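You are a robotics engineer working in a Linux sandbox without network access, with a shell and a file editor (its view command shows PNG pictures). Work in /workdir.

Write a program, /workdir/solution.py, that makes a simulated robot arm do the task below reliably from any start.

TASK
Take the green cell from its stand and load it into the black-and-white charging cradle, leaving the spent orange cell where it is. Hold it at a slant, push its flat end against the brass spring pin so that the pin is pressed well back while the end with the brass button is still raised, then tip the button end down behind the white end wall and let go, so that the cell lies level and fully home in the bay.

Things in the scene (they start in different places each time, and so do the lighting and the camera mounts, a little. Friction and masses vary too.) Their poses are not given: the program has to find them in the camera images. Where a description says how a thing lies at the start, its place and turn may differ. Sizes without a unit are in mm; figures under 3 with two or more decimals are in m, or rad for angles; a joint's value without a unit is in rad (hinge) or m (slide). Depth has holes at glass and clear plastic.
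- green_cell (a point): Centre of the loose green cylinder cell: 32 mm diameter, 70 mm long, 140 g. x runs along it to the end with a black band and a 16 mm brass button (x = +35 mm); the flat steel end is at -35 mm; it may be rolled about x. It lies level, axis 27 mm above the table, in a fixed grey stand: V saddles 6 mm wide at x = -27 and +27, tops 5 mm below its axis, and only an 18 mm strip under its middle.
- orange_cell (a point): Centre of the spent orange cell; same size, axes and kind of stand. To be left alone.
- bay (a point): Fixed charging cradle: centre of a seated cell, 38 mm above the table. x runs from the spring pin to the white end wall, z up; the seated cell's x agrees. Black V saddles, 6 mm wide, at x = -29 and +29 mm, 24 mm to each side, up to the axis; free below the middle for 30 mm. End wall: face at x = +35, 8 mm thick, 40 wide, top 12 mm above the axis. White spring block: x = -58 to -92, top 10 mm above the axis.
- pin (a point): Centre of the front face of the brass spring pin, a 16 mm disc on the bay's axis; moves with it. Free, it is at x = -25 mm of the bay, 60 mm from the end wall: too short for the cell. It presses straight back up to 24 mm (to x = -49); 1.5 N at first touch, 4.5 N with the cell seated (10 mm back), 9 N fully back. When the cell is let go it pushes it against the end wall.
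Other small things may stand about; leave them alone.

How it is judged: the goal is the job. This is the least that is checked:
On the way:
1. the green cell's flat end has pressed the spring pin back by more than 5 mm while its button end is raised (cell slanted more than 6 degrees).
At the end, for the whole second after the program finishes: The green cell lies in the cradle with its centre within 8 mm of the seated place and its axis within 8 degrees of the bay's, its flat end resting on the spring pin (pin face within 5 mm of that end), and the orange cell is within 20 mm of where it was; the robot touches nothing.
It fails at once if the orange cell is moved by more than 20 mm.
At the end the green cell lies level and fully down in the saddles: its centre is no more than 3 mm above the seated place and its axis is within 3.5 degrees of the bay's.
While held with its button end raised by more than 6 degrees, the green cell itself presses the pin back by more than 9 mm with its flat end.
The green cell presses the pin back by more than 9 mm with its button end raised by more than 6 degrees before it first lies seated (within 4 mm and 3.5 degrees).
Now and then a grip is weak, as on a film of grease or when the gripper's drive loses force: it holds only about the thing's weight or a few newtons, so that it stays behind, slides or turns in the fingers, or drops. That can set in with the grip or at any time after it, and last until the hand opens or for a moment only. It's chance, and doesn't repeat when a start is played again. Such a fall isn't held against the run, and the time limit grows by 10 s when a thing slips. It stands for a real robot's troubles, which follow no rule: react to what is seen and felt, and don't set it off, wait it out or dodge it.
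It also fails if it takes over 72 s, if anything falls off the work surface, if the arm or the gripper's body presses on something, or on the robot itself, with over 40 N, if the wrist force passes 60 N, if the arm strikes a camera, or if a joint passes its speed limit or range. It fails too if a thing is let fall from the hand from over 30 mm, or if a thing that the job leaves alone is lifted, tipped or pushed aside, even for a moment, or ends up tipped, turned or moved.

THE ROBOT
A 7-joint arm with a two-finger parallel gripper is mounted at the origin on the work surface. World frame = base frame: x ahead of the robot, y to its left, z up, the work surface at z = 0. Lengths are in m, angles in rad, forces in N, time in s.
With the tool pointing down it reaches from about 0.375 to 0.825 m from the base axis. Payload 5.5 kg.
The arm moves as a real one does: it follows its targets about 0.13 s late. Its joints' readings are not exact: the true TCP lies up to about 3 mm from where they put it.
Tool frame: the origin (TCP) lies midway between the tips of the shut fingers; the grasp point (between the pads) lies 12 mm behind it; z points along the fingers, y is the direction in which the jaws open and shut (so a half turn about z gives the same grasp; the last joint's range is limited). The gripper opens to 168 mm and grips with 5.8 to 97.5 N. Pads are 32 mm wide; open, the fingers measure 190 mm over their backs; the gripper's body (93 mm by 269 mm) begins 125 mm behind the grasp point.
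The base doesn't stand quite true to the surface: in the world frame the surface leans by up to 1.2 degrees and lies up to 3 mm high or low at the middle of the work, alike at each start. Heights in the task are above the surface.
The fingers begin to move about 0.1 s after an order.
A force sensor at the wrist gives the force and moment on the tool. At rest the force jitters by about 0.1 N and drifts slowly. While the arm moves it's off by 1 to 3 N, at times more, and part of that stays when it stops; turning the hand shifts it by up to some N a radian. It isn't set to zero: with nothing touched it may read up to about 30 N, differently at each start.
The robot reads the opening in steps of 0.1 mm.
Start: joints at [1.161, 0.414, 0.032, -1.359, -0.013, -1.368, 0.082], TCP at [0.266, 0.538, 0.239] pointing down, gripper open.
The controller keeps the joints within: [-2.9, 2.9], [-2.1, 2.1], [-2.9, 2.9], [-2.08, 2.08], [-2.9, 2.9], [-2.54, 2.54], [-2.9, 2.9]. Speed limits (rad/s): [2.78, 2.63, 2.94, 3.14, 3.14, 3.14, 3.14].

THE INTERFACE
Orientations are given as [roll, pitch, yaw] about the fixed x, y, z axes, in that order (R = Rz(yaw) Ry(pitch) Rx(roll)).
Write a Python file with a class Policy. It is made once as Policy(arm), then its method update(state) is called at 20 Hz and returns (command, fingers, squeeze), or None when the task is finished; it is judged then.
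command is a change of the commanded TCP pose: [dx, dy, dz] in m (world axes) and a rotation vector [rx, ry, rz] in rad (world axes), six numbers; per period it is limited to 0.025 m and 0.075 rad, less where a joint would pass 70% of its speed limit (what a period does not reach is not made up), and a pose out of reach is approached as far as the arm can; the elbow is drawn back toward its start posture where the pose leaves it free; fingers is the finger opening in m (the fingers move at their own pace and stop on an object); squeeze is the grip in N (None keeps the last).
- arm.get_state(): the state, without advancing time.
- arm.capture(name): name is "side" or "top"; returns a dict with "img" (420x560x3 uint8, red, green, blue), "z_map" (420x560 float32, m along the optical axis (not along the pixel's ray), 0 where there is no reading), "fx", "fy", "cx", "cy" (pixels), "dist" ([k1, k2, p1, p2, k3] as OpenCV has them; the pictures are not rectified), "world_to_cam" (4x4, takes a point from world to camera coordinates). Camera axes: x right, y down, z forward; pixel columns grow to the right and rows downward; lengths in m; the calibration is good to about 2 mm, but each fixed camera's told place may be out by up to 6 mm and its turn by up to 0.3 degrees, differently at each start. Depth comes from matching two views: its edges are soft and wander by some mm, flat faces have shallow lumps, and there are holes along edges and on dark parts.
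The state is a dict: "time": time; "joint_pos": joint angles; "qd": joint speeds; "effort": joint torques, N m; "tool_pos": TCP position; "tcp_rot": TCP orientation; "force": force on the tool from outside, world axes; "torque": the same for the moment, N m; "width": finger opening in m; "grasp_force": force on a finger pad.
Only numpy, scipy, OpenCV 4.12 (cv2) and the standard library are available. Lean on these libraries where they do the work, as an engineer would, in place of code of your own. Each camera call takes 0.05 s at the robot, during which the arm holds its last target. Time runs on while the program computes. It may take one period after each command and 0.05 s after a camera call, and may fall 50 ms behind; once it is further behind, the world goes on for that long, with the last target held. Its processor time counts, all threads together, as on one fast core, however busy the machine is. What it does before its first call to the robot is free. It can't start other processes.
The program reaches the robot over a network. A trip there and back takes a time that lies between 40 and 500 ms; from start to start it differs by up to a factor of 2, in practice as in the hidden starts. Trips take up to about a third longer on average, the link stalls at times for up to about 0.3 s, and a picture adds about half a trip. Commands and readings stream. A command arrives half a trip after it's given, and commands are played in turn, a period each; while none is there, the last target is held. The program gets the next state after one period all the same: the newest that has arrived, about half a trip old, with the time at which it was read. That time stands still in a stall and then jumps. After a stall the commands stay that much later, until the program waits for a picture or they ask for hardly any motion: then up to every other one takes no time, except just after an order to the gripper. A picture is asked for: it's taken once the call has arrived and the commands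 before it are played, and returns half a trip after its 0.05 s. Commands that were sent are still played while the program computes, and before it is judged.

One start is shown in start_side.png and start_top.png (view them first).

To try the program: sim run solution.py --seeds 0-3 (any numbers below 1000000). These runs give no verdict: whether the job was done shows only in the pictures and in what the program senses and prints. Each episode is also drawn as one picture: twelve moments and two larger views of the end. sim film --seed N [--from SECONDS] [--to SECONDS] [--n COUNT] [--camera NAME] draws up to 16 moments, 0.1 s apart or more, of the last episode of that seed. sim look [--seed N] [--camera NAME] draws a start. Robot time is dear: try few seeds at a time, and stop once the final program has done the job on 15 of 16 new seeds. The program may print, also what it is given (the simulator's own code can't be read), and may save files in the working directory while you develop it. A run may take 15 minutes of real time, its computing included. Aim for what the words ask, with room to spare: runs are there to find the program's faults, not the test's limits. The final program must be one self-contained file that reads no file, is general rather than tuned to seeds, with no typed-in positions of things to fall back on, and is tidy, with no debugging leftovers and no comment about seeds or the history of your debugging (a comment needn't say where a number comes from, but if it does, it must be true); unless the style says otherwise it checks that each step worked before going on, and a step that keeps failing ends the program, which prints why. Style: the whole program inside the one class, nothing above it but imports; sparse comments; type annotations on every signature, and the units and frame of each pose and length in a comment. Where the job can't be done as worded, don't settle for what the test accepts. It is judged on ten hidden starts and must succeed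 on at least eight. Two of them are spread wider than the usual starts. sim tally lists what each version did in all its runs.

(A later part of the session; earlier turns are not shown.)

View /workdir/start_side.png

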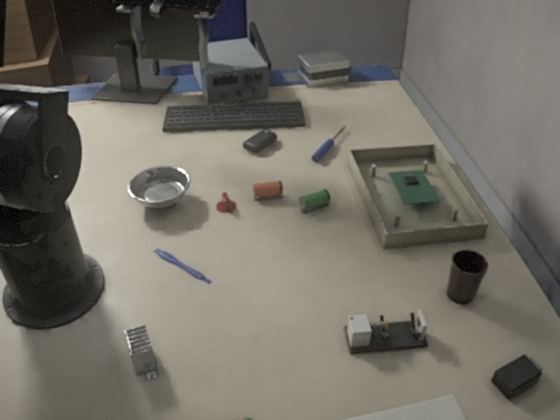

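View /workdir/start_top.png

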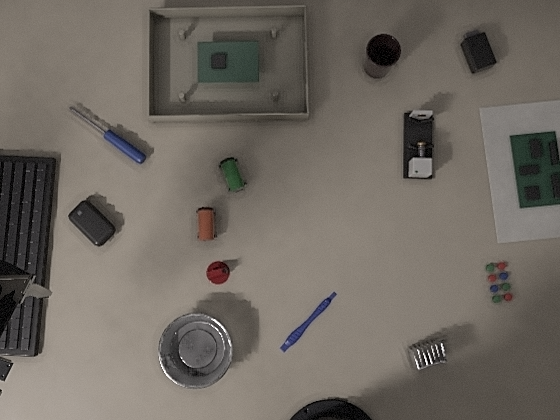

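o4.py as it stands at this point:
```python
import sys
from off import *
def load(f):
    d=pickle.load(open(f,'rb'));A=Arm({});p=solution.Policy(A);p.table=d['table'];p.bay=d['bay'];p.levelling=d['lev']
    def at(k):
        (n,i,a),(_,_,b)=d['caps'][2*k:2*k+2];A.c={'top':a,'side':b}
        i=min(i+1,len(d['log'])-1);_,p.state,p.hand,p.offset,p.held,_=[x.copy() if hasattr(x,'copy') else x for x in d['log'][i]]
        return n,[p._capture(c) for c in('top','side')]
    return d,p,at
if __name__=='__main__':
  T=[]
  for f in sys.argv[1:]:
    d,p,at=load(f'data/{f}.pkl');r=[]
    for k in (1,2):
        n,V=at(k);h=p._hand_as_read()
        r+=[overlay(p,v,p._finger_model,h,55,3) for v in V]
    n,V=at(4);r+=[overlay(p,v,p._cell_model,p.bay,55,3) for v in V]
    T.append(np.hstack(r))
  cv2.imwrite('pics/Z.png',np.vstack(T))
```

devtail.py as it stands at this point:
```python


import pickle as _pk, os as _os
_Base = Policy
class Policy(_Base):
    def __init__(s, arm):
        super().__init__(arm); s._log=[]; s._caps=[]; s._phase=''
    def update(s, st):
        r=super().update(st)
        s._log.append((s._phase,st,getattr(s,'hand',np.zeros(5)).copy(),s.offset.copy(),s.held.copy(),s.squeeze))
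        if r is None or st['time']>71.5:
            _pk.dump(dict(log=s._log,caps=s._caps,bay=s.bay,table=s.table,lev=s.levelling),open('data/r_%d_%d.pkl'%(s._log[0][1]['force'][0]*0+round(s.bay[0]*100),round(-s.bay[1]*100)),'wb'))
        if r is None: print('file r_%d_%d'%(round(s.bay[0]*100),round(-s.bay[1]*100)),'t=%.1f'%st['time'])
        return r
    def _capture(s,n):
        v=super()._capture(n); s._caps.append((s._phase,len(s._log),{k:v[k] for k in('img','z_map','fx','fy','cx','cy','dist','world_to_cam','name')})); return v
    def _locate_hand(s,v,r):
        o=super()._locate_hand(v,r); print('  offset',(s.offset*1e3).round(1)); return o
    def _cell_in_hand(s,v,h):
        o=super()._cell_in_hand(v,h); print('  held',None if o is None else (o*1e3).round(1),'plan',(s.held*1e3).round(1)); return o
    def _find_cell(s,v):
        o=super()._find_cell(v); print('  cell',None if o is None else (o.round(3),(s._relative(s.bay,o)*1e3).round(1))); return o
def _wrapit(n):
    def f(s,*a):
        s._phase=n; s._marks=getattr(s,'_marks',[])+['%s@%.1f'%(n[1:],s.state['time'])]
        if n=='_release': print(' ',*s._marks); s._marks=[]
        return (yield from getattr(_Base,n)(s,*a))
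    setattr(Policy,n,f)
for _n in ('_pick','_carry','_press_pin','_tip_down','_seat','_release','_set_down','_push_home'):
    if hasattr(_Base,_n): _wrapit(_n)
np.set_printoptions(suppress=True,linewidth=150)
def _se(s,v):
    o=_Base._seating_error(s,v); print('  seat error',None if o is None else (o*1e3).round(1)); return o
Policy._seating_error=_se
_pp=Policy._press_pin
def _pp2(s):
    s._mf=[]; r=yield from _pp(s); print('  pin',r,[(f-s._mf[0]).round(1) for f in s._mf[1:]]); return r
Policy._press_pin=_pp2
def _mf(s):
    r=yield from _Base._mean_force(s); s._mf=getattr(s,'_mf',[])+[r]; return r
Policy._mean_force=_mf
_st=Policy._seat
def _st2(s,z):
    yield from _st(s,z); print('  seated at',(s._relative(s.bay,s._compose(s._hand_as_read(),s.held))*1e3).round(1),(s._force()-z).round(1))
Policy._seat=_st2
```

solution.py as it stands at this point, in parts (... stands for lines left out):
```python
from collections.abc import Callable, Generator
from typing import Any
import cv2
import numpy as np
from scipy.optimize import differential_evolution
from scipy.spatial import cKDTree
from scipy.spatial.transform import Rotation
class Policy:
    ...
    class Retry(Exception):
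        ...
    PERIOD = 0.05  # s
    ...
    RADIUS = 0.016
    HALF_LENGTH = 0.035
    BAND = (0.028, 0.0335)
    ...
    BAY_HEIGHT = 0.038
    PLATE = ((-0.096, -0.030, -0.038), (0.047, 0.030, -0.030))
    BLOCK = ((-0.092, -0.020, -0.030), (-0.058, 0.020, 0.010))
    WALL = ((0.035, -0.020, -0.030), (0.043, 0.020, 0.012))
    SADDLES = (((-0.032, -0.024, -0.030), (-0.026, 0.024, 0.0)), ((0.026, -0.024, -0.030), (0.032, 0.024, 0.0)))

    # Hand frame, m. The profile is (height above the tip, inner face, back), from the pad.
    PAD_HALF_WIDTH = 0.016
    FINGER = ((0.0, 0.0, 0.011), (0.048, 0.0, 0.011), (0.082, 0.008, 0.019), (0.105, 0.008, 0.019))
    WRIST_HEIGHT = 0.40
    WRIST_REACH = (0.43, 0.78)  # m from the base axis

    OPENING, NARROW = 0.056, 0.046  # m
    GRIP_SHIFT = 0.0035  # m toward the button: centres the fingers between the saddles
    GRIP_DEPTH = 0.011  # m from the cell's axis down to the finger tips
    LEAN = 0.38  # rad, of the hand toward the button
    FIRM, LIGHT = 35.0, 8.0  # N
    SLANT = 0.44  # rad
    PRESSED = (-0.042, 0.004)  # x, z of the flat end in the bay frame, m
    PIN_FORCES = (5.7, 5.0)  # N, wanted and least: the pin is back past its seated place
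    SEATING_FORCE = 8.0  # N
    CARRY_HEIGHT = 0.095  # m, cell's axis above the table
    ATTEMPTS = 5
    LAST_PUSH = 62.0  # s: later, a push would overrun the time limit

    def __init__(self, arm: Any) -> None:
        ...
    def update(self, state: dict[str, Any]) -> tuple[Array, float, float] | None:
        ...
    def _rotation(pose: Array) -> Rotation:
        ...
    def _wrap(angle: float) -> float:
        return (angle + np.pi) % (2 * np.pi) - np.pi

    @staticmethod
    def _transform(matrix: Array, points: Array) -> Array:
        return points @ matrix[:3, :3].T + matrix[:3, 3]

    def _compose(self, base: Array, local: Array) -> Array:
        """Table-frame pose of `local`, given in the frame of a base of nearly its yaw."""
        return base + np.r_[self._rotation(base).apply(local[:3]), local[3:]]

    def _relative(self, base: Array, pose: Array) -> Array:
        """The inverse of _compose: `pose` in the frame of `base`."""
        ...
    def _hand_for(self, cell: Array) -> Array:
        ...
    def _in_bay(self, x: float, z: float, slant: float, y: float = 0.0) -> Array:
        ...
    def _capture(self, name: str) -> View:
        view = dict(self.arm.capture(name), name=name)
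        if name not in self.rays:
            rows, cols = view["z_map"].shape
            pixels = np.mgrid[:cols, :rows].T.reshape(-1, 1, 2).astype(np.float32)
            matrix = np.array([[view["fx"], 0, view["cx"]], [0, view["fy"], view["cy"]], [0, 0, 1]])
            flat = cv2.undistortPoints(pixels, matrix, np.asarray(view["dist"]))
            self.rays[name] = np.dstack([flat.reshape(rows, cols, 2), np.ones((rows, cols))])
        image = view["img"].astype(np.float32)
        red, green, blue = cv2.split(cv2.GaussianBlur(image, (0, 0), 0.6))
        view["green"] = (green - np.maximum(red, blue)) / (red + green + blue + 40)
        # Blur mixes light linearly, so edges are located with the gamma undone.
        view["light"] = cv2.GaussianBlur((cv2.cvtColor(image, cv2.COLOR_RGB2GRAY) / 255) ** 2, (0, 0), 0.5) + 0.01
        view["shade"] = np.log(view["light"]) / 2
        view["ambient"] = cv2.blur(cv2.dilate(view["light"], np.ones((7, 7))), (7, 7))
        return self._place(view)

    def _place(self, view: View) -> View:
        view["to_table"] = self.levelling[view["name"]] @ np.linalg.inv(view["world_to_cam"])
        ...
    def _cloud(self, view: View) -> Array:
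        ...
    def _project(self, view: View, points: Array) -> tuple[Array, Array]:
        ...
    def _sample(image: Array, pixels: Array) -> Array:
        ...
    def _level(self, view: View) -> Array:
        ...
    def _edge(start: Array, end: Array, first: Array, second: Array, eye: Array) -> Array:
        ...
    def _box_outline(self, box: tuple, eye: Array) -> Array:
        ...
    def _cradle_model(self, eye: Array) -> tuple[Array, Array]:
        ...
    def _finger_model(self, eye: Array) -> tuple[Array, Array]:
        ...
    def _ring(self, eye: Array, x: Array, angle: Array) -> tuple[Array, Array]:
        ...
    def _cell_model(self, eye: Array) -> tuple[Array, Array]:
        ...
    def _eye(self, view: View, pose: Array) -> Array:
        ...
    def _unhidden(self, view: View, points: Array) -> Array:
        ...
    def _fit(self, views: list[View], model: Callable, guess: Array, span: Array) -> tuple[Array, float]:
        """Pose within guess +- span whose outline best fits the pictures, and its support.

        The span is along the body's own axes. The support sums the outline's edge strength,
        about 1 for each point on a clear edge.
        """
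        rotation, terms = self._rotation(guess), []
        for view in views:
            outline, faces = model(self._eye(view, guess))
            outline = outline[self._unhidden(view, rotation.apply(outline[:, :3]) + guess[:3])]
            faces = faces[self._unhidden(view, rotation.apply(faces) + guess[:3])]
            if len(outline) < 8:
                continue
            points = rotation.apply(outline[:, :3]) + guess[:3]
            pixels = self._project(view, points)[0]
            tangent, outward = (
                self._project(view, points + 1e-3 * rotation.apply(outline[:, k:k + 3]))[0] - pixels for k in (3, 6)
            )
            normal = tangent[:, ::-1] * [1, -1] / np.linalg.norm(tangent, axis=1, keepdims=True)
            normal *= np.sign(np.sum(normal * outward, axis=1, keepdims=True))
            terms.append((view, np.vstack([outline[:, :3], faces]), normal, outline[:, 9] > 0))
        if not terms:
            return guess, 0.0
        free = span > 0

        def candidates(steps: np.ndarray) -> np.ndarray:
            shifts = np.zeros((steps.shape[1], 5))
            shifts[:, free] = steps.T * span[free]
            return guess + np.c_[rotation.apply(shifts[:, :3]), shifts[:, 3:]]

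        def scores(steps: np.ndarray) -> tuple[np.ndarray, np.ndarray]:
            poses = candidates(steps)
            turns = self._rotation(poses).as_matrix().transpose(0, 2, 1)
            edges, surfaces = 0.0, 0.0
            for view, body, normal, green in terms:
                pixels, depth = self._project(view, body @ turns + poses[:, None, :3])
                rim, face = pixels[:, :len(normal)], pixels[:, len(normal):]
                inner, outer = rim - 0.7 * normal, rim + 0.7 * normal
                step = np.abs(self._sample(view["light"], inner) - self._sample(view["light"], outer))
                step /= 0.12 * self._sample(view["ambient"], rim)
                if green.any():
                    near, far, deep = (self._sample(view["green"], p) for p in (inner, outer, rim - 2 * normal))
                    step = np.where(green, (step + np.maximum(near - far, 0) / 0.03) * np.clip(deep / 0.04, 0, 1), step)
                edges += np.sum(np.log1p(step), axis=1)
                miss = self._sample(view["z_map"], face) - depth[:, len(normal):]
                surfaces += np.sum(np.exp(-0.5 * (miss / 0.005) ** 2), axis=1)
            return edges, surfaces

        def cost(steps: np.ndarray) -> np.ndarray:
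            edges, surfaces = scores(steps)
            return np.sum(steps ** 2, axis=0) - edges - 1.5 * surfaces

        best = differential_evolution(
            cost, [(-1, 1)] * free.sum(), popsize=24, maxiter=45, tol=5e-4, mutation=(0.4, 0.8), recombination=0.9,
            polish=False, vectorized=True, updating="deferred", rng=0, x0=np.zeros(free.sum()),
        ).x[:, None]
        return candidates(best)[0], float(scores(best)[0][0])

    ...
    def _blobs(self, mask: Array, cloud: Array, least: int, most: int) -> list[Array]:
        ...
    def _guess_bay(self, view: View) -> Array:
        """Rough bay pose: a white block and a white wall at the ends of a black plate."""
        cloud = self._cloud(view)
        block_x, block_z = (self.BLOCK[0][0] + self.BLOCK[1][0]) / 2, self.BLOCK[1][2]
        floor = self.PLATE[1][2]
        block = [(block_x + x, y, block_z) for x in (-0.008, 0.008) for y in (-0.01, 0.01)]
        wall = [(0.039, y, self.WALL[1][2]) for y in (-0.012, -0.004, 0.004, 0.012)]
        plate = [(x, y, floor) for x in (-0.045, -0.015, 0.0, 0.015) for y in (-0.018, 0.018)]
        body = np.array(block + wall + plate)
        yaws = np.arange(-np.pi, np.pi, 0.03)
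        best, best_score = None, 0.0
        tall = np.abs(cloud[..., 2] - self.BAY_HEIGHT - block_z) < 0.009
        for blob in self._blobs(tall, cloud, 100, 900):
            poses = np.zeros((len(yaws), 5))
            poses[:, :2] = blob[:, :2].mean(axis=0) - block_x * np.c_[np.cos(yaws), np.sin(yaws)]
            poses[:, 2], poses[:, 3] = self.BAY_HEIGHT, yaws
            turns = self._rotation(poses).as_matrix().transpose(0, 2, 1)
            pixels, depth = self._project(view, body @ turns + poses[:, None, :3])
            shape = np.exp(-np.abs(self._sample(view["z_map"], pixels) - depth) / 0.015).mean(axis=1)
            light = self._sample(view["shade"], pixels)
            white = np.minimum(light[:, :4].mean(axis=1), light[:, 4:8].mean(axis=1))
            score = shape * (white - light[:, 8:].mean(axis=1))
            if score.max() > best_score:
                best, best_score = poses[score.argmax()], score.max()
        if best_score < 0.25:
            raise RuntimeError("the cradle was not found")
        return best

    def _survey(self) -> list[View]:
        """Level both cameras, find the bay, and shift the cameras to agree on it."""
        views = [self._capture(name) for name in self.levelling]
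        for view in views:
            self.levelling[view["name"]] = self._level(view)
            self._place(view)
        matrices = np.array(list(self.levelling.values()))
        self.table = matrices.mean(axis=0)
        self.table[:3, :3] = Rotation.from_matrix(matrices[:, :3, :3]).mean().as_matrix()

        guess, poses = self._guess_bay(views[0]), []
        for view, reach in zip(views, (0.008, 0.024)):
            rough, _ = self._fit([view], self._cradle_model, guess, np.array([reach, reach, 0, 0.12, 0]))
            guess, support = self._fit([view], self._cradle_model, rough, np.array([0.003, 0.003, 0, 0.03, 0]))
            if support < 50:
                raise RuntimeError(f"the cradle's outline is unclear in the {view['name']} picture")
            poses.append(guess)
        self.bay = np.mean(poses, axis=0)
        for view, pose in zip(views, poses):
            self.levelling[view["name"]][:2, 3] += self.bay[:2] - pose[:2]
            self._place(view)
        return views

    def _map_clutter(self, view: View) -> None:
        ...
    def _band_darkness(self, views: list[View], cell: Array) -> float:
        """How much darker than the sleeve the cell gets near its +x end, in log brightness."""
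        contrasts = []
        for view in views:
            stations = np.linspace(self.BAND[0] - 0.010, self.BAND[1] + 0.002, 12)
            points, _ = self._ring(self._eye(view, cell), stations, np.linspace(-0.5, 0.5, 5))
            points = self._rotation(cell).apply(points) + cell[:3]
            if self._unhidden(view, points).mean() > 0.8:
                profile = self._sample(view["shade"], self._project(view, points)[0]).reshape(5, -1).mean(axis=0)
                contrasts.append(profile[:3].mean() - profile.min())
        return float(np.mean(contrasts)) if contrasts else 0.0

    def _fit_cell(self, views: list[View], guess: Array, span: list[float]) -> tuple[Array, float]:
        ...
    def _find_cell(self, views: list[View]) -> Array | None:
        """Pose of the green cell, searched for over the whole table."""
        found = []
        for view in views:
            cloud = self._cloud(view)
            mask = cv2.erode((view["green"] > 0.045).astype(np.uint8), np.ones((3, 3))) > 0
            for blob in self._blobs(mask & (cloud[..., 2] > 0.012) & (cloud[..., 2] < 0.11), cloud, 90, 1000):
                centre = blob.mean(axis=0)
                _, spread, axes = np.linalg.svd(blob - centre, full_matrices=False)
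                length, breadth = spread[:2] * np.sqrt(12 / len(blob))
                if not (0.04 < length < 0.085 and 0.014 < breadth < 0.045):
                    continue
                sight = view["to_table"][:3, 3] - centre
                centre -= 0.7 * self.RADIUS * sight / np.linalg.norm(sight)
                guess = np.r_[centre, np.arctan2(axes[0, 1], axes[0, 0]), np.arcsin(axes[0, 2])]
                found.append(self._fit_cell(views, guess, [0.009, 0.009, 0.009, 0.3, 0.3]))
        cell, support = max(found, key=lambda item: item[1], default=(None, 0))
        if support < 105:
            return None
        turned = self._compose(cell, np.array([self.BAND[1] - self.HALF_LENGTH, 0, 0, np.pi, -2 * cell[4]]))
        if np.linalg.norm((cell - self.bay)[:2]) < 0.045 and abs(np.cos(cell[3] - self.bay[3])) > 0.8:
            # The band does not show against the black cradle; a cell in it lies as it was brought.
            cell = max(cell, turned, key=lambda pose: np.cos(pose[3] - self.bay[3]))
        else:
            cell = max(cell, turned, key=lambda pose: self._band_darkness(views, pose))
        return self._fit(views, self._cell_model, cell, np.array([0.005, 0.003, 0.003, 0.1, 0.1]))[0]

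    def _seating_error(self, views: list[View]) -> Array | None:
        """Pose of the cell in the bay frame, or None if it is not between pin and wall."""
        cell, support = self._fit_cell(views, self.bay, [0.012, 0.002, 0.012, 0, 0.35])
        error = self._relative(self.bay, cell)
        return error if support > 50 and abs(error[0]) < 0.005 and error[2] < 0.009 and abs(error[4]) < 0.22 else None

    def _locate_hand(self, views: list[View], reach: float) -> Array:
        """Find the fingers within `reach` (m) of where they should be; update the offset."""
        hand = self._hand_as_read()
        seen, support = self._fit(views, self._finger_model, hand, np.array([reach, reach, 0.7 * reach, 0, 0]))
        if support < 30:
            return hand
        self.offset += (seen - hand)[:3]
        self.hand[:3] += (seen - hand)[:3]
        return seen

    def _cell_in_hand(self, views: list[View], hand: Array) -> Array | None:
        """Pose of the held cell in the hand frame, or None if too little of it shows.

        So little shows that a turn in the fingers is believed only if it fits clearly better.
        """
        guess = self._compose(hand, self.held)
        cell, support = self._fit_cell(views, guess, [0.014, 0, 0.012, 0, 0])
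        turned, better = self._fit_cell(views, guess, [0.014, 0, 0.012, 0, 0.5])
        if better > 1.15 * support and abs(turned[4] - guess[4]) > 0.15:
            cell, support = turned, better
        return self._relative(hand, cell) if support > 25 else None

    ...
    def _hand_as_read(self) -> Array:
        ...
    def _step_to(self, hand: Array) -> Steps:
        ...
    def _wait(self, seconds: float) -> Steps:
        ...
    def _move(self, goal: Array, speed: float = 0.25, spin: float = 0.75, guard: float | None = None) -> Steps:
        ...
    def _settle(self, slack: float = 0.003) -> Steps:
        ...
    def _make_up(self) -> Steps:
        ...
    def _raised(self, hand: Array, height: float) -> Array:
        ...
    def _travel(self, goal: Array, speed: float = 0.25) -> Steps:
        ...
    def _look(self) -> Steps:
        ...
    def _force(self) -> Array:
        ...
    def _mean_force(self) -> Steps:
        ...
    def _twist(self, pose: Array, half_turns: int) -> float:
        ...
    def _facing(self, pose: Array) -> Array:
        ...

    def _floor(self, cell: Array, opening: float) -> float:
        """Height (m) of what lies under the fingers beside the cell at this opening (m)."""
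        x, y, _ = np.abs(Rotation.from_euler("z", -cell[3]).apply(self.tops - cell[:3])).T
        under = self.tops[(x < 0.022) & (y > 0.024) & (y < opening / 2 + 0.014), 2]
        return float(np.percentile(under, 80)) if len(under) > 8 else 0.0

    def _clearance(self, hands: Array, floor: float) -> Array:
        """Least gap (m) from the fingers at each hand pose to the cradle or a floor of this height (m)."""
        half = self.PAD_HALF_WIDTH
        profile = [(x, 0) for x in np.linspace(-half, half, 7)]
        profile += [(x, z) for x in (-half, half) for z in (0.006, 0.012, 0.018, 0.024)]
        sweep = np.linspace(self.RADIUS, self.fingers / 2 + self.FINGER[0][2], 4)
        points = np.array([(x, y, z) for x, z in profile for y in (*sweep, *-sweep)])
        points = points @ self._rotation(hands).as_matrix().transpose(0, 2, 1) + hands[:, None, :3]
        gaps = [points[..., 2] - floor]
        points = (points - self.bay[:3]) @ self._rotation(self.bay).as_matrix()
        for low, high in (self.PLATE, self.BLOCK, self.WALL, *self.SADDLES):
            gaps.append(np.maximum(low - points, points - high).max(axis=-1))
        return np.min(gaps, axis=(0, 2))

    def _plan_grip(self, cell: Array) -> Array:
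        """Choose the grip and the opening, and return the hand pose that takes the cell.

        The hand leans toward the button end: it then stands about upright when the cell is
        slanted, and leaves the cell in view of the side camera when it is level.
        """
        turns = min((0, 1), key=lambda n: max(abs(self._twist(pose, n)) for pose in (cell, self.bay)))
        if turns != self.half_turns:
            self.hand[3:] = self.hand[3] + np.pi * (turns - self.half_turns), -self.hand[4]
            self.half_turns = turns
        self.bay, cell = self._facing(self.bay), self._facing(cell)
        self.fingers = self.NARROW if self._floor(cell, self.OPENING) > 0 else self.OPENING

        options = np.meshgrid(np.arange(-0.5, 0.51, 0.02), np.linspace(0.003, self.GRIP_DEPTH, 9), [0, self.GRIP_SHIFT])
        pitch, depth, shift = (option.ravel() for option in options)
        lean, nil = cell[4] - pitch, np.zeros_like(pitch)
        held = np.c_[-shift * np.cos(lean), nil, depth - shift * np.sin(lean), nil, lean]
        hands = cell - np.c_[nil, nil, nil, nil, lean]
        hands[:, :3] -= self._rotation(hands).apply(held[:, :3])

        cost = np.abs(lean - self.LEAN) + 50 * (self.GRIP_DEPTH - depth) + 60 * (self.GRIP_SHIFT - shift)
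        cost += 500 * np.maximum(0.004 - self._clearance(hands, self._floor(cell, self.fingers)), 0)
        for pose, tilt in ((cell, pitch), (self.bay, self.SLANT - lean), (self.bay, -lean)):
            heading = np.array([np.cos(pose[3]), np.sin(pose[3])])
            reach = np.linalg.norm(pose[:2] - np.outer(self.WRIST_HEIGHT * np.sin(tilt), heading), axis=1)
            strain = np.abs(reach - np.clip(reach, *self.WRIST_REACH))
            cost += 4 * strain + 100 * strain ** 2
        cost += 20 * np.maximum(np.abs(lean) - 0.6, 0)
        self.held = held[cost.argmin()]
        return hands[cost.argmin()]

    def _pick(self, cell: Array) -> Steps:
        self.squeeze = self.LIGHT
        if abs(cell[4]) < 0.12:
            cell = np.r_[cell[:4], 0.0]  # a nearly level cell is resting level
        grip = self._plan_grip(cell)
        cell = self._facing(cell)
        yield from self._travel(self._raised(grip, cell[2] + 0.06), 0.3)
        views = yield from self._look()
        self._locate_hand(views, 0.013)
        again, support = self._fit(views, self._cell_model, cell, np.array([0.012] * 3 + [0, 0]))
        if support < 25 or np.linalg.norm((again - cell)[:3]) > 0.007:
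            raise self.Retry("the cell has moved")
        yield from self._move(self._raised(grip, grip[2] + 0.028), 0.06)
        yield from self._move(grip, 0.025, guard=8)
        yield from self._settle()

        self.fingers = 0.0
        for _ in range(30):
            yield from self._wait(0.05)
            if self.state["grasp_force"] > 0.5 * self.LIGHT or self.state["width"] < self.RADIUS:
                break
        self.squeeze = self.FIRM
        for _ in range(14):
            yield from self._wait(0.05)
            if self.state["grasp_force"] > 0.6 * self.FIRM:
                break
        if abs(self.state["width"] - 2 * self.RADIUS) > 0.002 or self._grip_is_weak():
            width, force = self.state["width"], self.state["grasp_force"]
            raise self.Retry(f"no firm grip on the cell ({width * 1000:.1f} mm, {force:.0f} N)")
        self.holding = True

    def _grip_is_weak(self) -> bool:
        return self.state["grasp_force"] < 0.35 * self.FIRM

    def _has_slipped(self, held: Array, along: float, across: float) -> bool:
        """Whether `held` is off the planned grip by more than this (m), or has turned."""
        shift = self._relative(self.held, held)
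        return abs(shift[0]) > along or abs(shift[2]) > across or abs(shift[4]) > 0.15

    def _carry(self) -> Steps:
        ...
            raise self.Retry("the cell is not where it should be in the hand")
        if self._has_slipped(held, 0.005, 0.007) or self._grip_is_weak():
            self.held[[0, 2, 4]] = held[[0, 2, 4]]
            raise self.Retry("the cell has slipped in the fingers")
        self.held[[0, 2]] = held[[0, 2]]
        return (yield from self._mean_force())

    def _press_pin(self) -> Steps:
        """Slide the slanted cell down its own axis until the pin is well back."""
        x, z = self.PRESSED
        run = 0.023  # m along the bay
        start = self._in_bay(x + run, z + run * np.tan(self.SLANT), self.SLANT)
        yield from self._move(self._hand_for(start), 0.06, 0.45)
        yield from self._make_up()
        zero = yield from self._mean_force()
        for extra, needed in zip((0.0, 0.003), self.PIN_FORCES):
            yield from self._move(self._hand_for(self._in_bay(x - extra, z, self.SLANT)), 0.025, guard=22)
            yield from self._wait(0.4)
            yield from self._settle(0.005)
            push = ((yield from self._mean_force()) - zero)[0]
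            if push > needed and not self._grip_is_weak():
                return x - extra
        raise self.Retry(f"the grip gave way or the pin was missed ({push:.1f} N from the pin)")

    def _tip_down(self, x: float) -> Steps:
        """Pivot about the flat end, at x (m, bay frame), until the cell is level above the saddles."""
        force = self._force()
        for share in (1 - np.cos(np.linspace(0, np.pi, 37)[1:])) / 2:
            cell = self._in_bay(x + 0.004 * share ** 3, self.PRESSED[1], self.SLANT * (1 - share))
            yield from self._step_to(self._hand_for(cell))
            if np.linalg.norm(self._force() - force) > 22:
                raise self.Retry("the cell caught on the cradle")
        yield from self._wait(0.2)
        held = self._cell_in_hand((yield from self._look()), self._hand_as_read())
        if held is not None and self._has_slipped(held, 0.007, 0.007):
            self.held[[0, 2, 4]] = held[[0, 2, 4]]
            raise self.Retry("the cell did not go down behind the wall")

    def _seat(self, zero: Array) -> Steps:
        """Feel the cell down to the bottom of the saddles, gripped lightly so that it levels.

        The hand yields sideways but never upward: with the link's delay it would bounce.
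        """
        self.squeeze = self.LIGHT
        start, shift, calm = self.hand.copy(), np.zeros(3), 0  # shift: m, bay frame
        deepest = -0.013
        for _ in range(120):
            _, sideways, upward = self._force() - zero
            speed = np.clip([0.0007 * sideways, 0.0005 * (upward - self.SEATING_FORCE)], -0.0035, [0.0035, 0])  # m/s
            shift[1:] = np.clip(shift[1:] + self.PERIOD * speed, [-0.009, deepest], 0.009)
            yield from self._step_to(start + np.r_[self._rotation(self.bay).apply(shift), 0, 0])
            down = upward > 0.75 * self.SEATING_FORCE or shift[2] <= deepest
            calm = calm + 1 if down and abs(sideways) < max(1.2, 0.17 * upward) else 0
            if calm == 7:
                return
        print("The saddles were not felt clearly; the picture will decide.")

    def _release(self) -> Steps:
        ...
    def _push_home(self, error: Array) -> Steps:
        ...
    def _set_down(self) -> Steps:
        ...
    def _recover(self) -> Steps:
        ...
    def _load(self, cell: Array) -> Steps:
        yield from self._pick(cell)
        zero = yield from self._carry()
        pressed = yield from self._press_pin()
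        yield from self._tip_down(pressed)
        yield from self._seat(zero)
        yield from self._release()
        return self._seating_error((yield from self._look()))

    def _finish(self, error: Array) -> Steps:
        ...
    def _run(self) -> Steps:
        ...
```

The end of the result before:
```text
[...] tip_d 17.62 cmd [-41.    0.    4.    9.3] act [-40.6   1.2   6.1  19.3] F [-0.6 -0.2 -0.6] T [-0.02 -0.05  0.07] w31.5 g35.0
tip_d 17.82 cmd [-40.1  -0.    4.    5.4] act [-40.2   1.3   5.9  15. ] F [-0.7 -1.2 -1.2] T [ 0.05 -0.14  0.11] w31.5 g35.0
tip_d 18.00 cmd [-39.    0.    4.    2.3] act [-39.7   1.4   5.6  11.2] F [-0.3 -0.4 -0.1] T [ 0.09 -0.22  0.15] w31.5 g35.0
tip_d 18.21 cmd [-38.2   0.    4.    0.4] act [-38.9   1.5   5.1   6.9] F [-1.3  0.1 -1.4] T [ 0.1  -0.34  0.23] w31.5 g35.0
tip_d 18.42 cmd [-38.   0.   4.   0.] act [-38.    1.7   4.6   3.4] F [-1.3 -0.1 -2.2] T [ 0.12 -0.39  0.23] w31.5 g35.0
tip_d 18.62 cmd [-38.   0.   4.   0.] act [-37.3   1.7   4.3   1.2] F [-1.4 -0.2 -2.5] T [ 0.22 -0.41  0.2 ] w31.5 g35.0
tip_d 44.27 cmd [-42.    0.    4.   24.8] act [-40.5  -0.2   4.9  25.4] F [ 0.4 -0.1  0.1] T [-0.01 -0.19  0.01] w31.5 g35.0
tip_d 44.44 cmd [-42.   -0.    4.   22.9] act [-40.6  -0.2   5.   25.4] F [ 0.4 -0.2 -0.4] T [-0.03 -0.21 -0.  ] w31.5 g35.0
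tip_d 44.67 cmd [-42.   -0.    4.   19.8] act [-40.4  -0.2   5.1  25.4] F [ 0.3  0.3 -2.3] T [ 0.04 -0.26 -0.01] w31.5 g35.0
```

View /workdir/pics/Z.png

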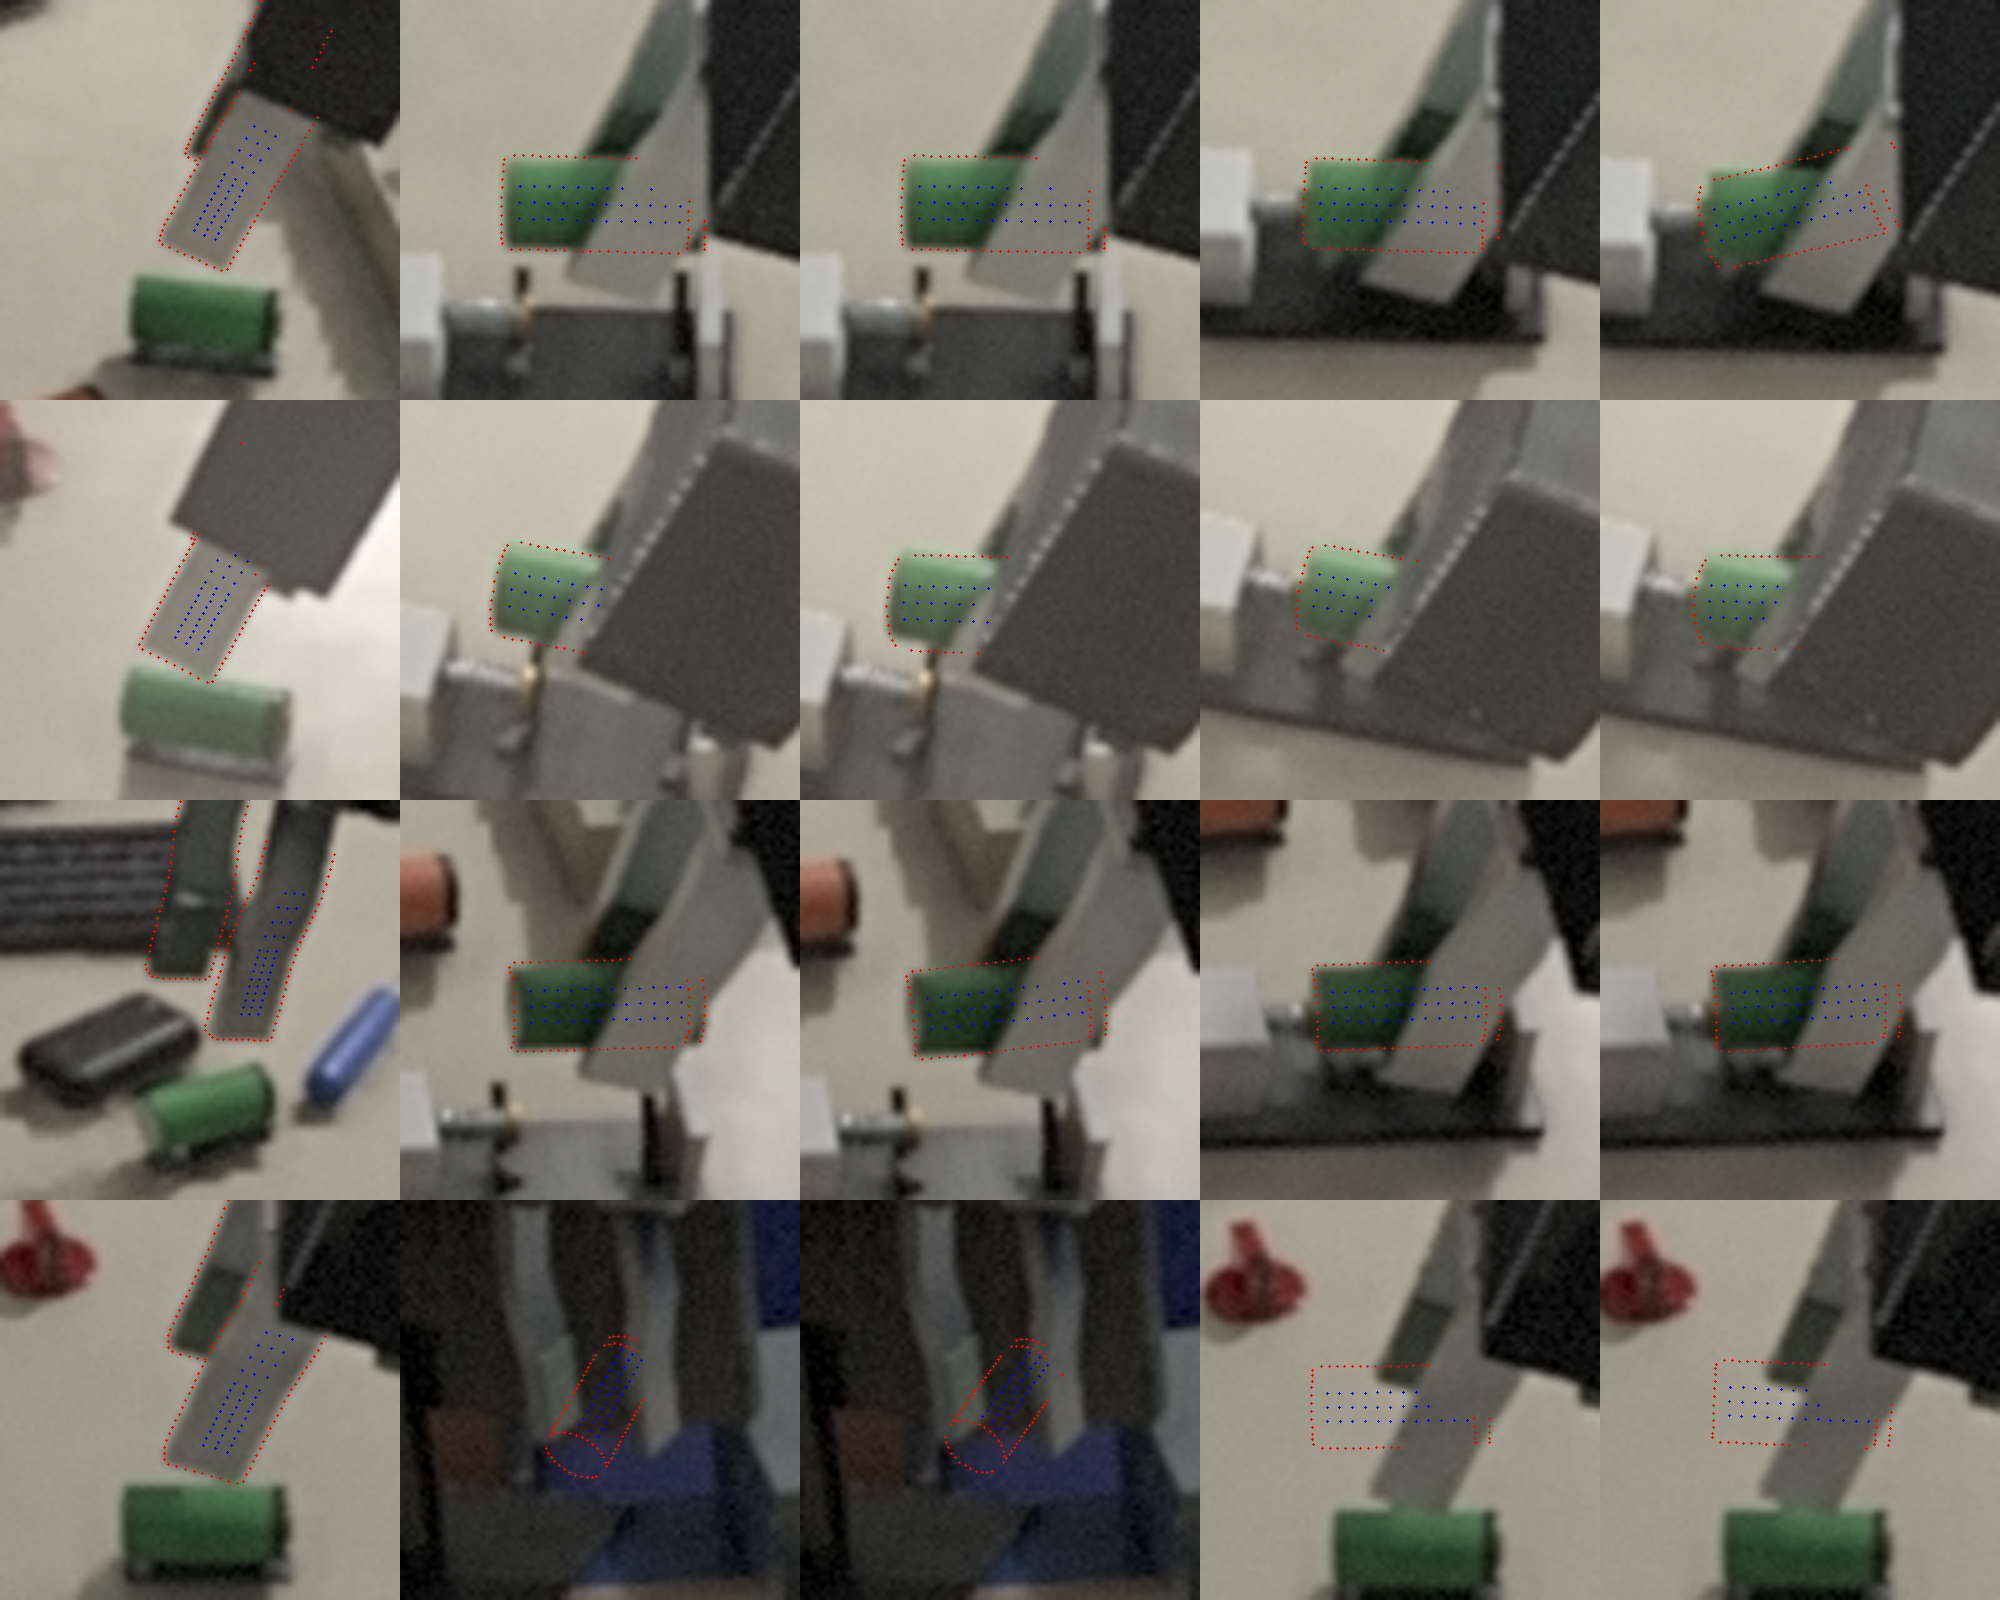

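```bash
cd /workdir; cat > o10.py <<'E'
from o4 import *
T=[]
for f in sorted(glob.glob('data/r_*.pkl')):
    d,p,at=load(f);c=d['caps'];p=solution.Policy(Arm({'top':c[0][2],'side':c[1][2]}));fit=p._fit;L=[];M=[]
    def F(*a):
        r=fit(*a);L.append(r);return r
    fc=p._fit_cell
    def G(*a):
        r=fc(*a);M.append(r);return r
    p._fit=F;p._fit_cell=G;V=p._survey();cell=p._find_cell(V)
    g=[np.median(p._sample(v['green'],p._project(v,p._rotation(cell).apply(p._cell_model(p._eye(v,cell))[1])+cell[:3])[0])) for v in V]
    print(f[5:12],'bay',round(L[1][1]),round(L[3][1]),'d',((L[1][0]-L[3][0])*1e3)[[0,1,3]].round(),'green %.3f %.3f'%tuple(g),'band %.2f %.2f'%(p._band_darkness(V,cell),p._band_darkness(V,p._compose(cell,np.array([-.0015,0,0,np.pi,-2*cell[4]])))),[(m[0][:3].round(2).tolist(),round(m[1])) for m in M])
    if '40_22' in f or '66_13' in f or '47_0' in f:T.append(np.vstack([v['img'][...,::-1] for v in V]))
cv2.imwrite('pics/Z.png',np.hstack(T))
E
python3 o10.py
```

View /workdir/pics/Z.png

```text
r_40_22 bay 293 169 d [-8.  2.  4.] green 0.117 0.045 band 0.43 0.03 [([0.44, 0.02, 0.03], 138)]
r_44_15 bay 252 195 d [2. 2. 4.] green 0.087 0.134 band 0.41 0.07 [([0.42, 0.02, 0.03], 185), ([0.43, 0.02, 0.03], 188)]
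r_47_0. bay 290 177 d [8. 2. 4.] green 0.089 0.129 band 0.34 0.05 [([0.43, 0.35, 0.03], 188), ([0.43, 0.35, 0.03], 185)]
r_48_17 bay 277 213 d [ 5.  0. -7.] green 0.110 0.129 band 0.48 0.04 [([0.6, 0.17, 0.03], 181), ([0.6, 0.17, 0.03], 189)]
r_48_7. bay 290 189 d [1. 1. 1.] green 0.119 0.126 band 0.48 0.08 [([0.41, 0.16, 0.03], 195), ([0.41, 0.16, 0.03], 194)]
r_52_16 bay 300 198 d [6. 1. 2.] green 0.118 0.127 band 0.44 0.04 [([0.5, 0.38, 0.03], 202)]
r_55_10 bay 281 217 d [-5. 13.  4.] green 0.124 0.136 band 0.55 0.10 [([0.53, 0.35, 0.03], 212), ([0.53, 0.35, 0.03], 211)]
r_56_10 bay 297 172 d [  2.  -5. -29.] green 0.084 0.032 band 0.23 0.06 [([0.48, 0.23, 0.02], 116)]
r_56_15 bay 288 197 d [ -4.   6. -19.] green 0.082 0.131 band 0.41 0.02 [([0.47, 0.04, 0.03], 177), ([0.47, 0.04, 0.03], 178)]
r_56_17 bay 294 182 d [1. 9. 4.] green 0.112 0.121 band 0.45 0.11 [([0.51, 0.09, 0.03], 193), ([0.51, 0.09, 0.03], 194)]
r_56_25 bay 276 207 d [-2. -4.  7.] green 0.117 0.123 band 0.60 0.06 [([0.55, 0.21, 0.03], 188), ([0.56, 0.21, 0.03], 190)]
r_61_18 bay 294 204 d [  1.  -5. -11.] green 0.107 0.115 band 0.52 0.05 [([0.46, 0.29, 0.03], 179), ([0.46, 0.29, 0.03], 182)]
r_64_22 bay 293 185 d [ -1.  -1. -15.] green 0.117 0.054 band 0.45 0.03 [([0.53, 0.21, 0.03], 155)]
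r_66_13 bay 275 185 d [-4. -2.  6.] green 0.116 0.122 band 0.41 0.15 [([0.56, 0.37, 0.03], 197), ([0.56, 0.37, 0.03], 196)]
```

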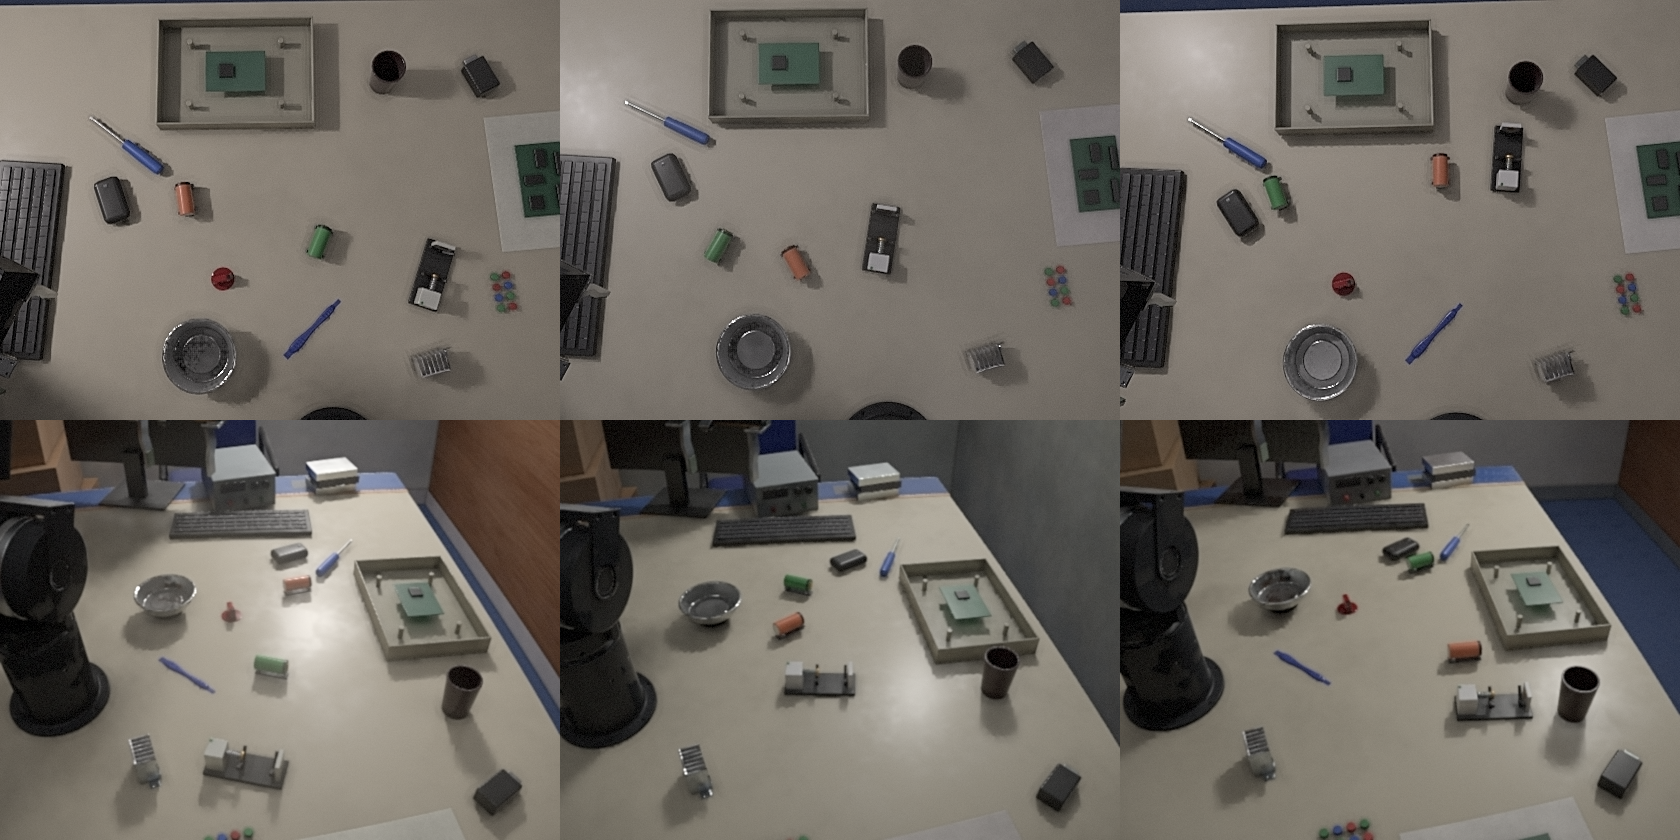

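```bash
cd /workdir; python3 - <<'E'
s=open('solution.py').read()
def rep(a,b):
    global s
    assert a in s,a
    s=s.replace(a,b)
def sub(start,end,new):
    global s
    a=s.index(start);b=s.index(end,a) if end else len(s)
    s=s[:a]+new+s[b:]
rep('''        view["green"] = (green - np.maximum(red, blue)) / (red + green + blue + 40)
''','''        tint = (green - np.maximum(red, blue)) / (red + green + blue + 40)
        # Glare washes the colour out, so greenness is taken as a share of the greenest spot nearby.
        view["green"] = tint / np.maximum(cv2.blur(cv2.dilate(tint, np.ones((21, 21))), (9, 9)), 0.05)
''')
rep('''                    step = np.where(green, (step + np.maximum(near - far, 0) / 0.03) * np.clip(deep / 0.04, 0, 1), step)
''','''                    step = np.where(green, (step + np.maximum(near - far, 0) / 0.22) * np.clip(deep / 0.3, 0, 1), step)
''')
rep('view["green"] > 0.045','view["green"] > 0.38')
rep("support < 105","support < 95")
rep("OPENING, NARROW = 0.056, 0.046","OPENING, NARROW = 0.052, 0.045")
rep("better > 1.15 * support","better > 1.2 * support")
rep('''        self._locate_hand(views, 0.013)
        again, support = self._fit(views, self._cell_model, cell, np.array([0.012] * 3 + [0, 0]))
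        if support < 25 or np.linalg.norm((again - cell)[:3]) > 0.007:
            raise self.Retry("the cell has moved")
''','''        self._locate_hand(views)
        if self._has_moved(views, cell):
            raise self.Retry("the cell has moved")
''')
sub("    def _locate_hand","    def _cell_in_hand",'''    def _has_moved(self, views: list[View], cell: Array) -> bool:
        """Whether this pose is in plain view and the cell is not at it."""
        surfaces = (self._place_points(cell, self._cell_model(self._eye(view, cell))[1]) for view in views)
        if not any(self._unhidden(view, points).mean() > 0.7 for view, points in zip(views, surfaces)):
            return False
        seen, support = self._fit(views, self._cell_model, cell, np.array([0.012, 0.012, 0.004, 0, 0]))
        return support < 20 or np.linalg.norm((seen - cell)[:3]) > 0.007

    def _locate_hand(self, views: list[View]) -> Array:
        """Pose of the hand by its fingers in the pictures; updates the offset from the readings."""
        hand, reach = self._hand_as_read(), 0.008 if self.offset.any() else 0.013
        seen, support = self._fit(views, self._finger_model, hand, np.array([reach, reach, 0.7 * reach, 0, 0]))
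        if support < 30:
            return hand
        self.offset += (seen - hand)[:3]
        self.hand[:3] += (seen - hand)[:3]
        return seen

''')
rep('''    def _compose(self''','''    def _place_points(self, poses: Array, points: Array) -> Array:
        """Table-frame places of body-frame points, for one pose or a stack of poses."""
        return points @ np.swapaxes(self._rotation(poses).as_matrix(), -1, -2) + poses[..., None, :3]

    def _compose(self''')
rep("self._unhidden(view, rotation.apply(outline[:, :3]) + guess[:3])","self._unhidden(view, self._place_points(guess, outline[:, :3]))")
rep("self._unhidden(view, rotation.apply(faces) + guess[:3])","self._unhidden(view, self._place_points(guess, faces))")
rep("points = rotation.apply(outline[:, :3]) + guess[:3]","points = self._place_points(guess, outline[:, :3])")
s=s.replace("            turns = self._rotation(poses).as_matrix().transpose(0, 2, 1)\n","").replace("body @ turns + poses[:, None, :3]","self._place_points(poses, body)")
rep("points = self._rotation(cell).apply(points) + cell[:3]","points = self._place_points(cell, points)")
rep("points = points @ self._rotation(hands).as_matrix().transpose(0, 2, 1) + hands[:, None, :3]","points = self._place_points(hands, points)")
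rep("def _clearance(self, hands: Array, floor: float) -> Array:","def _clearance(self, hands: Array, opening: float, floor: float) -> Array:")
rep("np.linspace(self.RADIUS, self.fingers / 2 +","np.linspace(self.RADIUS, opening / 2 +")
rep("self._clearance(hands, self._floor","self._clearance(hands, self.fingers, self._floor")
sub("    def _has_slipped","    def _press_pin",'''    def _grip_fits_bay(self) -> bool:
        """Whether the fingers, as they hold the cell, pass between the saddles."""
        hands = np.array([self._hand_for(self._in_bay(x, 0, 0)) for x in (-0.039, -0.037)])
        return self._clearance(hands, self.NARROW, 0).min() > 0.001

    def _carry(self) -> Steps:
        """Bring the cell over the bay and measure how it sits in the hand; returns the force zero."""
        above = self._in_bay(-self.HALF_LENGTH, self.CARRY_HEIGHT - self.BAY_HEIGHT, 0)
        x, y, _ = self._rotation(above).inv().apply(self.side_eye - above[:3])
        bearing = np.arctan2(x, abs(y))  # rad: unless it is negative, the gripper's body hides the fingers
        if abs(bearing) < 0.7:
            above[3] += np.sign(y) * max(bearing + 0.12, 0)
        yield from self._travel(self._hand_for(above), 0.2)
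        views = yield from self._look()
        held = self._cell_in_hand(views, self._locate_hand(views))
        if held is None:
            raise self.Retry("the cell is not where it should be in the hand")
        turned, sunk = held[4] - self.held[4], self.held[2] - held[2]
        self.held[[0, 2, 4]] = held[[0, 2, 4]]
        if abs(turned) > 0.15 or sunk > 0.006 or not self._grip_fits_bay() or self._grip_is_weak():
            raise self.Retry("the cell has slipped in the fingers")
        return (yield from self._mean_force())

''')
sub("    def _tip_down","    def _seat(",'''    def _tip_down(self, x: float, zero: Array) -> Steps:
        """Pivot about the flat end, at x (m, bay frame), until the cell is level above the saddles."""
        force = self._force()
        for share in (1 - np.cos(np.linspace(0, np.pi, 37)[1:])) / 2:
            cell = self._in_bay(x + (self.LOWERED - x) * share ** 3, self.PRESSED[1], self.SLANT * (1 - share))
            yield from self._step_to(self._hand_for(cell))
            if np.linalg.norm(self._force() - force) > 22:
                raise self.Retry("the cell caught on the cradle")
        yield from self._wait(0.3)
        yield from self._settle(0.005)
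        push, _, upward = (yield from self._mean_force()) - zero
        if push > 3.5 and upward < 6:
            return
        held = self._cell_in_hand((yield from self._look()), self._hand_as_read())
        if held is not None and (np.linalg.norm((held - self.held)[:3]) > 0.007 or abs(held - self.held)[4] > 0.15):
            self.held[[0, 2, 4]] = held[[0, 2, 4]]
            raise self.Retry("the cell did not go down behind the wall")

''')
rep("self._tip_down(pressed)","self._tip_down(pressed, zero)")
rep("    PIN_FORCES","    LOWERED = -0.038  # x of the flat end in the bay frame once the cell is level, m\n    PIN_FORCES")
rep("for x in (-0.039, -0.037)])","for x in (self.LOWERED - 0.001, self.LOWERED + 0.001)])")
rep('''            self._place(view)
        return views
''','''            self._place(view)
        self.side_eye = views[1]["to_table"][:3, 3]
        return views
''')
open('solution.py','w').write(s)
E
sed -i 's/def _locate_hand(s,v,r)/def _locate_hand(s,v)/; s/_locate_hand(v,r)/_locate_hand(v)/' devtail.py
python3 o10.py
cat > o11.py <<'E'
from o4 import *
from scipy.spatial.transform import Rotation as Ro
for f in sorted(glob.glob('data/r_*.pkl')):
    d,p,at=load(f);n,V=at(0);c=p._find_cell(V);c[4]=0;n,V=at(1);out=[f[5:12],p._has_moved(V,c),p._has_moved(V,p._compose(c,np.array([0,.012,0,0,0])))]
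    for k in range(2,len(d['caps'])//2):
        n,V=at(k)
        if n=='_carry':
            old=p.held.copy();h=p._hand_as_read();held=p._cell_in_hand(V,h);sup=p._fit_cell(V,p._compose(h,held),[.002,0,0,0,0])[1];p.held=held
            hs=np.array([p._hand_for(p._in_bay(x,0,0)) for x in(-.039,-.037)])
            out+=[(held*1e3).round(1),round(sup),(p._clearance(hs,.045,0)*1e3).round(1)]
    e=p._seating_error(V);print(*out,None if e is None else (e*1e3).round(1),round(p._fit_cell(V,p.bay,[.002,0,0,0,0])[1]))
E
python3 o11.py
```

```text
r_40_22 bay 293 169 d [-8.  2.  4.] green 0.862 0.799 band 0.43 0.03 [([0.44, 0.02, 0.03], 168), ([0.44, 0.02, 0.03], 176)]
r_44_15 bay 252 195 d [2. 2. 4.] green 0.913 0.805 band 0.42 0.07 [([0.42, 0.02, 0.03], 192), ([0.43, 0.02, 0.03], 196)]
r_47_0. bay 290 177 d [8. 2. 4.] green 0.928 0.786 band 0.33 0.05 [([0.43, 0.35, 0.03], 193), ([0.43, 0.35, 0.03], 190)]
r_48_17 bay 277 213 d [ 5.  0. -7.] green 0.815 0.876 band 0.49 0.04 [([0.6, 0.17, 0.03], 181), ([0.6, 0.17, 0.03], 188)]
r_48_7. bay 290 189 d [1. 1. 1.] green 0.840 0.784 band 0.48 0.08 [([0.41, 0.16, 0.03], 191), ([0.41, 0.16, 0.03], 190)]
r_52_16 bay 300 198 d [6. 1. 2.] green 0.787 0.842 band 0.44 0.04 [([0.5, 0.38, 0.03], 199), ([0.5, 0.38, 0.03], 199)]
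r_55_10 bay 281 217 d [-5. 13.  4.] green 0.910 0.911 band 0.55 0.10 [([0.53, 0.35, 0.03], 210), ([0.53, 0.35, 0.03], 211)]
r_56_10 bay 297 172 d [  2.  -5. -29.] green 0.900 0.723 band 0.23 0.08 [([0.48, 0.23, 0.03], 163), ([0.48, 0.24, 0.03], 163)]
r_56_15 bay 288 197 d [ -4.   6. -19.] green 0.875 0.913 band 0.40 0.02 [([0.47, 0.04, 0.03], 187), ([0.47, 0.04, 0.03], 187)]
r_56_17 bay 294 182 d [1. 9. 4.] green 0.869 0.830 band 0.45 0.11 [([0.51, 0.09, 0.03], 194), ([0.51, 0.09, 0.03], 194)]
r_56_25 bay 276 207 d [-2. -4.  7.] green 0.867 0.828 band 0.60 0.06 [([0.55, 0.21, 0.03], 187), ([0.56, 0.21, 0.03], 189)]
r_61_18 bay 294 204 d [  1.  -5. -11.] green 0.785 0.767 band 0.52 0.05 [([0.46, 0.29, 0.03], 177), ([0.46, 0.29, 0.03], 180)]
r_64_22 bay 293 185 d [ -1.  -1. -15.] green 0.853 0.847 band 0.46 0.03 [([0.53, 0.21, 0.03], 178), ([0.53, 0.2, 0.03], 181)]
r_66_13 bay 275 185 d [-4. -2.  6.] green 0.911 0.846 band 0.41 0.15 [([0.56, 0.37, 0.03], 197), ([0.56, 0.37, 0.03], 197)]
r_40_22 False True [ -3.2   0.    9.7   0.  380. ] 41 [6.5 6.2] [-2.5 -0.1  0.1  0.  -3.2] 144
r_44_15 False True [ -2.2  -0.   13.7   0.  380. ] 53 [4.1 6.1] [-0.1 -0.3 -0.1  0.  56.5] 163
r_47_0. False True [ -5.3  -0.   12.1   0.  380. ] 46 [5.8 3.8] [ -1.2   1.8  -0.6   0.  -18.2] 89
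r_48_17 False True [ -7.1   0.   13.6   0.  380. ] 69 [4.7 2.7] [ -2.3  -0.    4.8   0.  380. ] 55 [7.5 6.1] [-1.7 -0.3 -0.4  0.  16. ] 176
r_48_7. False True [ -3.1   0.   11.9   0.  380. ] 41 [5.6 5.7] [ -2.6   0.    1.4   0.  601.7] 44 [5.3 3.3] [ -0.8   1.1  -1.5   0.  -25.6] 86
r_52_16 False True [ -2.7  -0.   10.7   0.  380. ] 51 [5.7 5.7] [ 0.2 -0.2 -0.4  0.  24. ] 164
r_55_10 False True [ -1.2   0.   14.    0.  380. ] 62 [3. 5.] [ 0.   0.7 -1.7  0.  11.5] 106
r_56_10 False True [ -3.6   0.   13.1   0.  380. ] 42 [5.6 5.8] [-0.6  0.3 -1.2  0.   8.9] 116
r_56_15 False True [ -3.    0.   10.7   0.  380. ] 45 [6.  5.4] [ -0.1   0.1  -1.7   0.  -23.3] 132
r_56_17 False True [ -2.4   0.   13.    0.  380. ] 53 [4.5 6.5] [  0.3   1.1  -1.6   0.  -13.3] 96
r_56_25 False True [ -4.2  -0.   13.9   0.  380. ] 59 [5.9 5.5] [ -1.3  -0.3  -1.1   0.  -27.8] 92
r_61_18 False True [ -6.3   0.    9.4   0.  360. ] 79 [5.8 4.1] [ -5.2  -0.   10.    0.  240. ] 112 [7.5 5.5] [ 0.1 -0.  -1.5  0.  -1.6] 179
r_64_22 False True [ -5.6   0.   10.    0.  260. ] 81 [7.1 5.1] [-0.4 -0.2 -1.4  0.  17.2] 169
r_66_13 False True [ -7.8  -0.   14.9   0.  280. ] 41 [4.6 2.6] [ -1.2   1.   -1.    0.  -17.6] 90
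```

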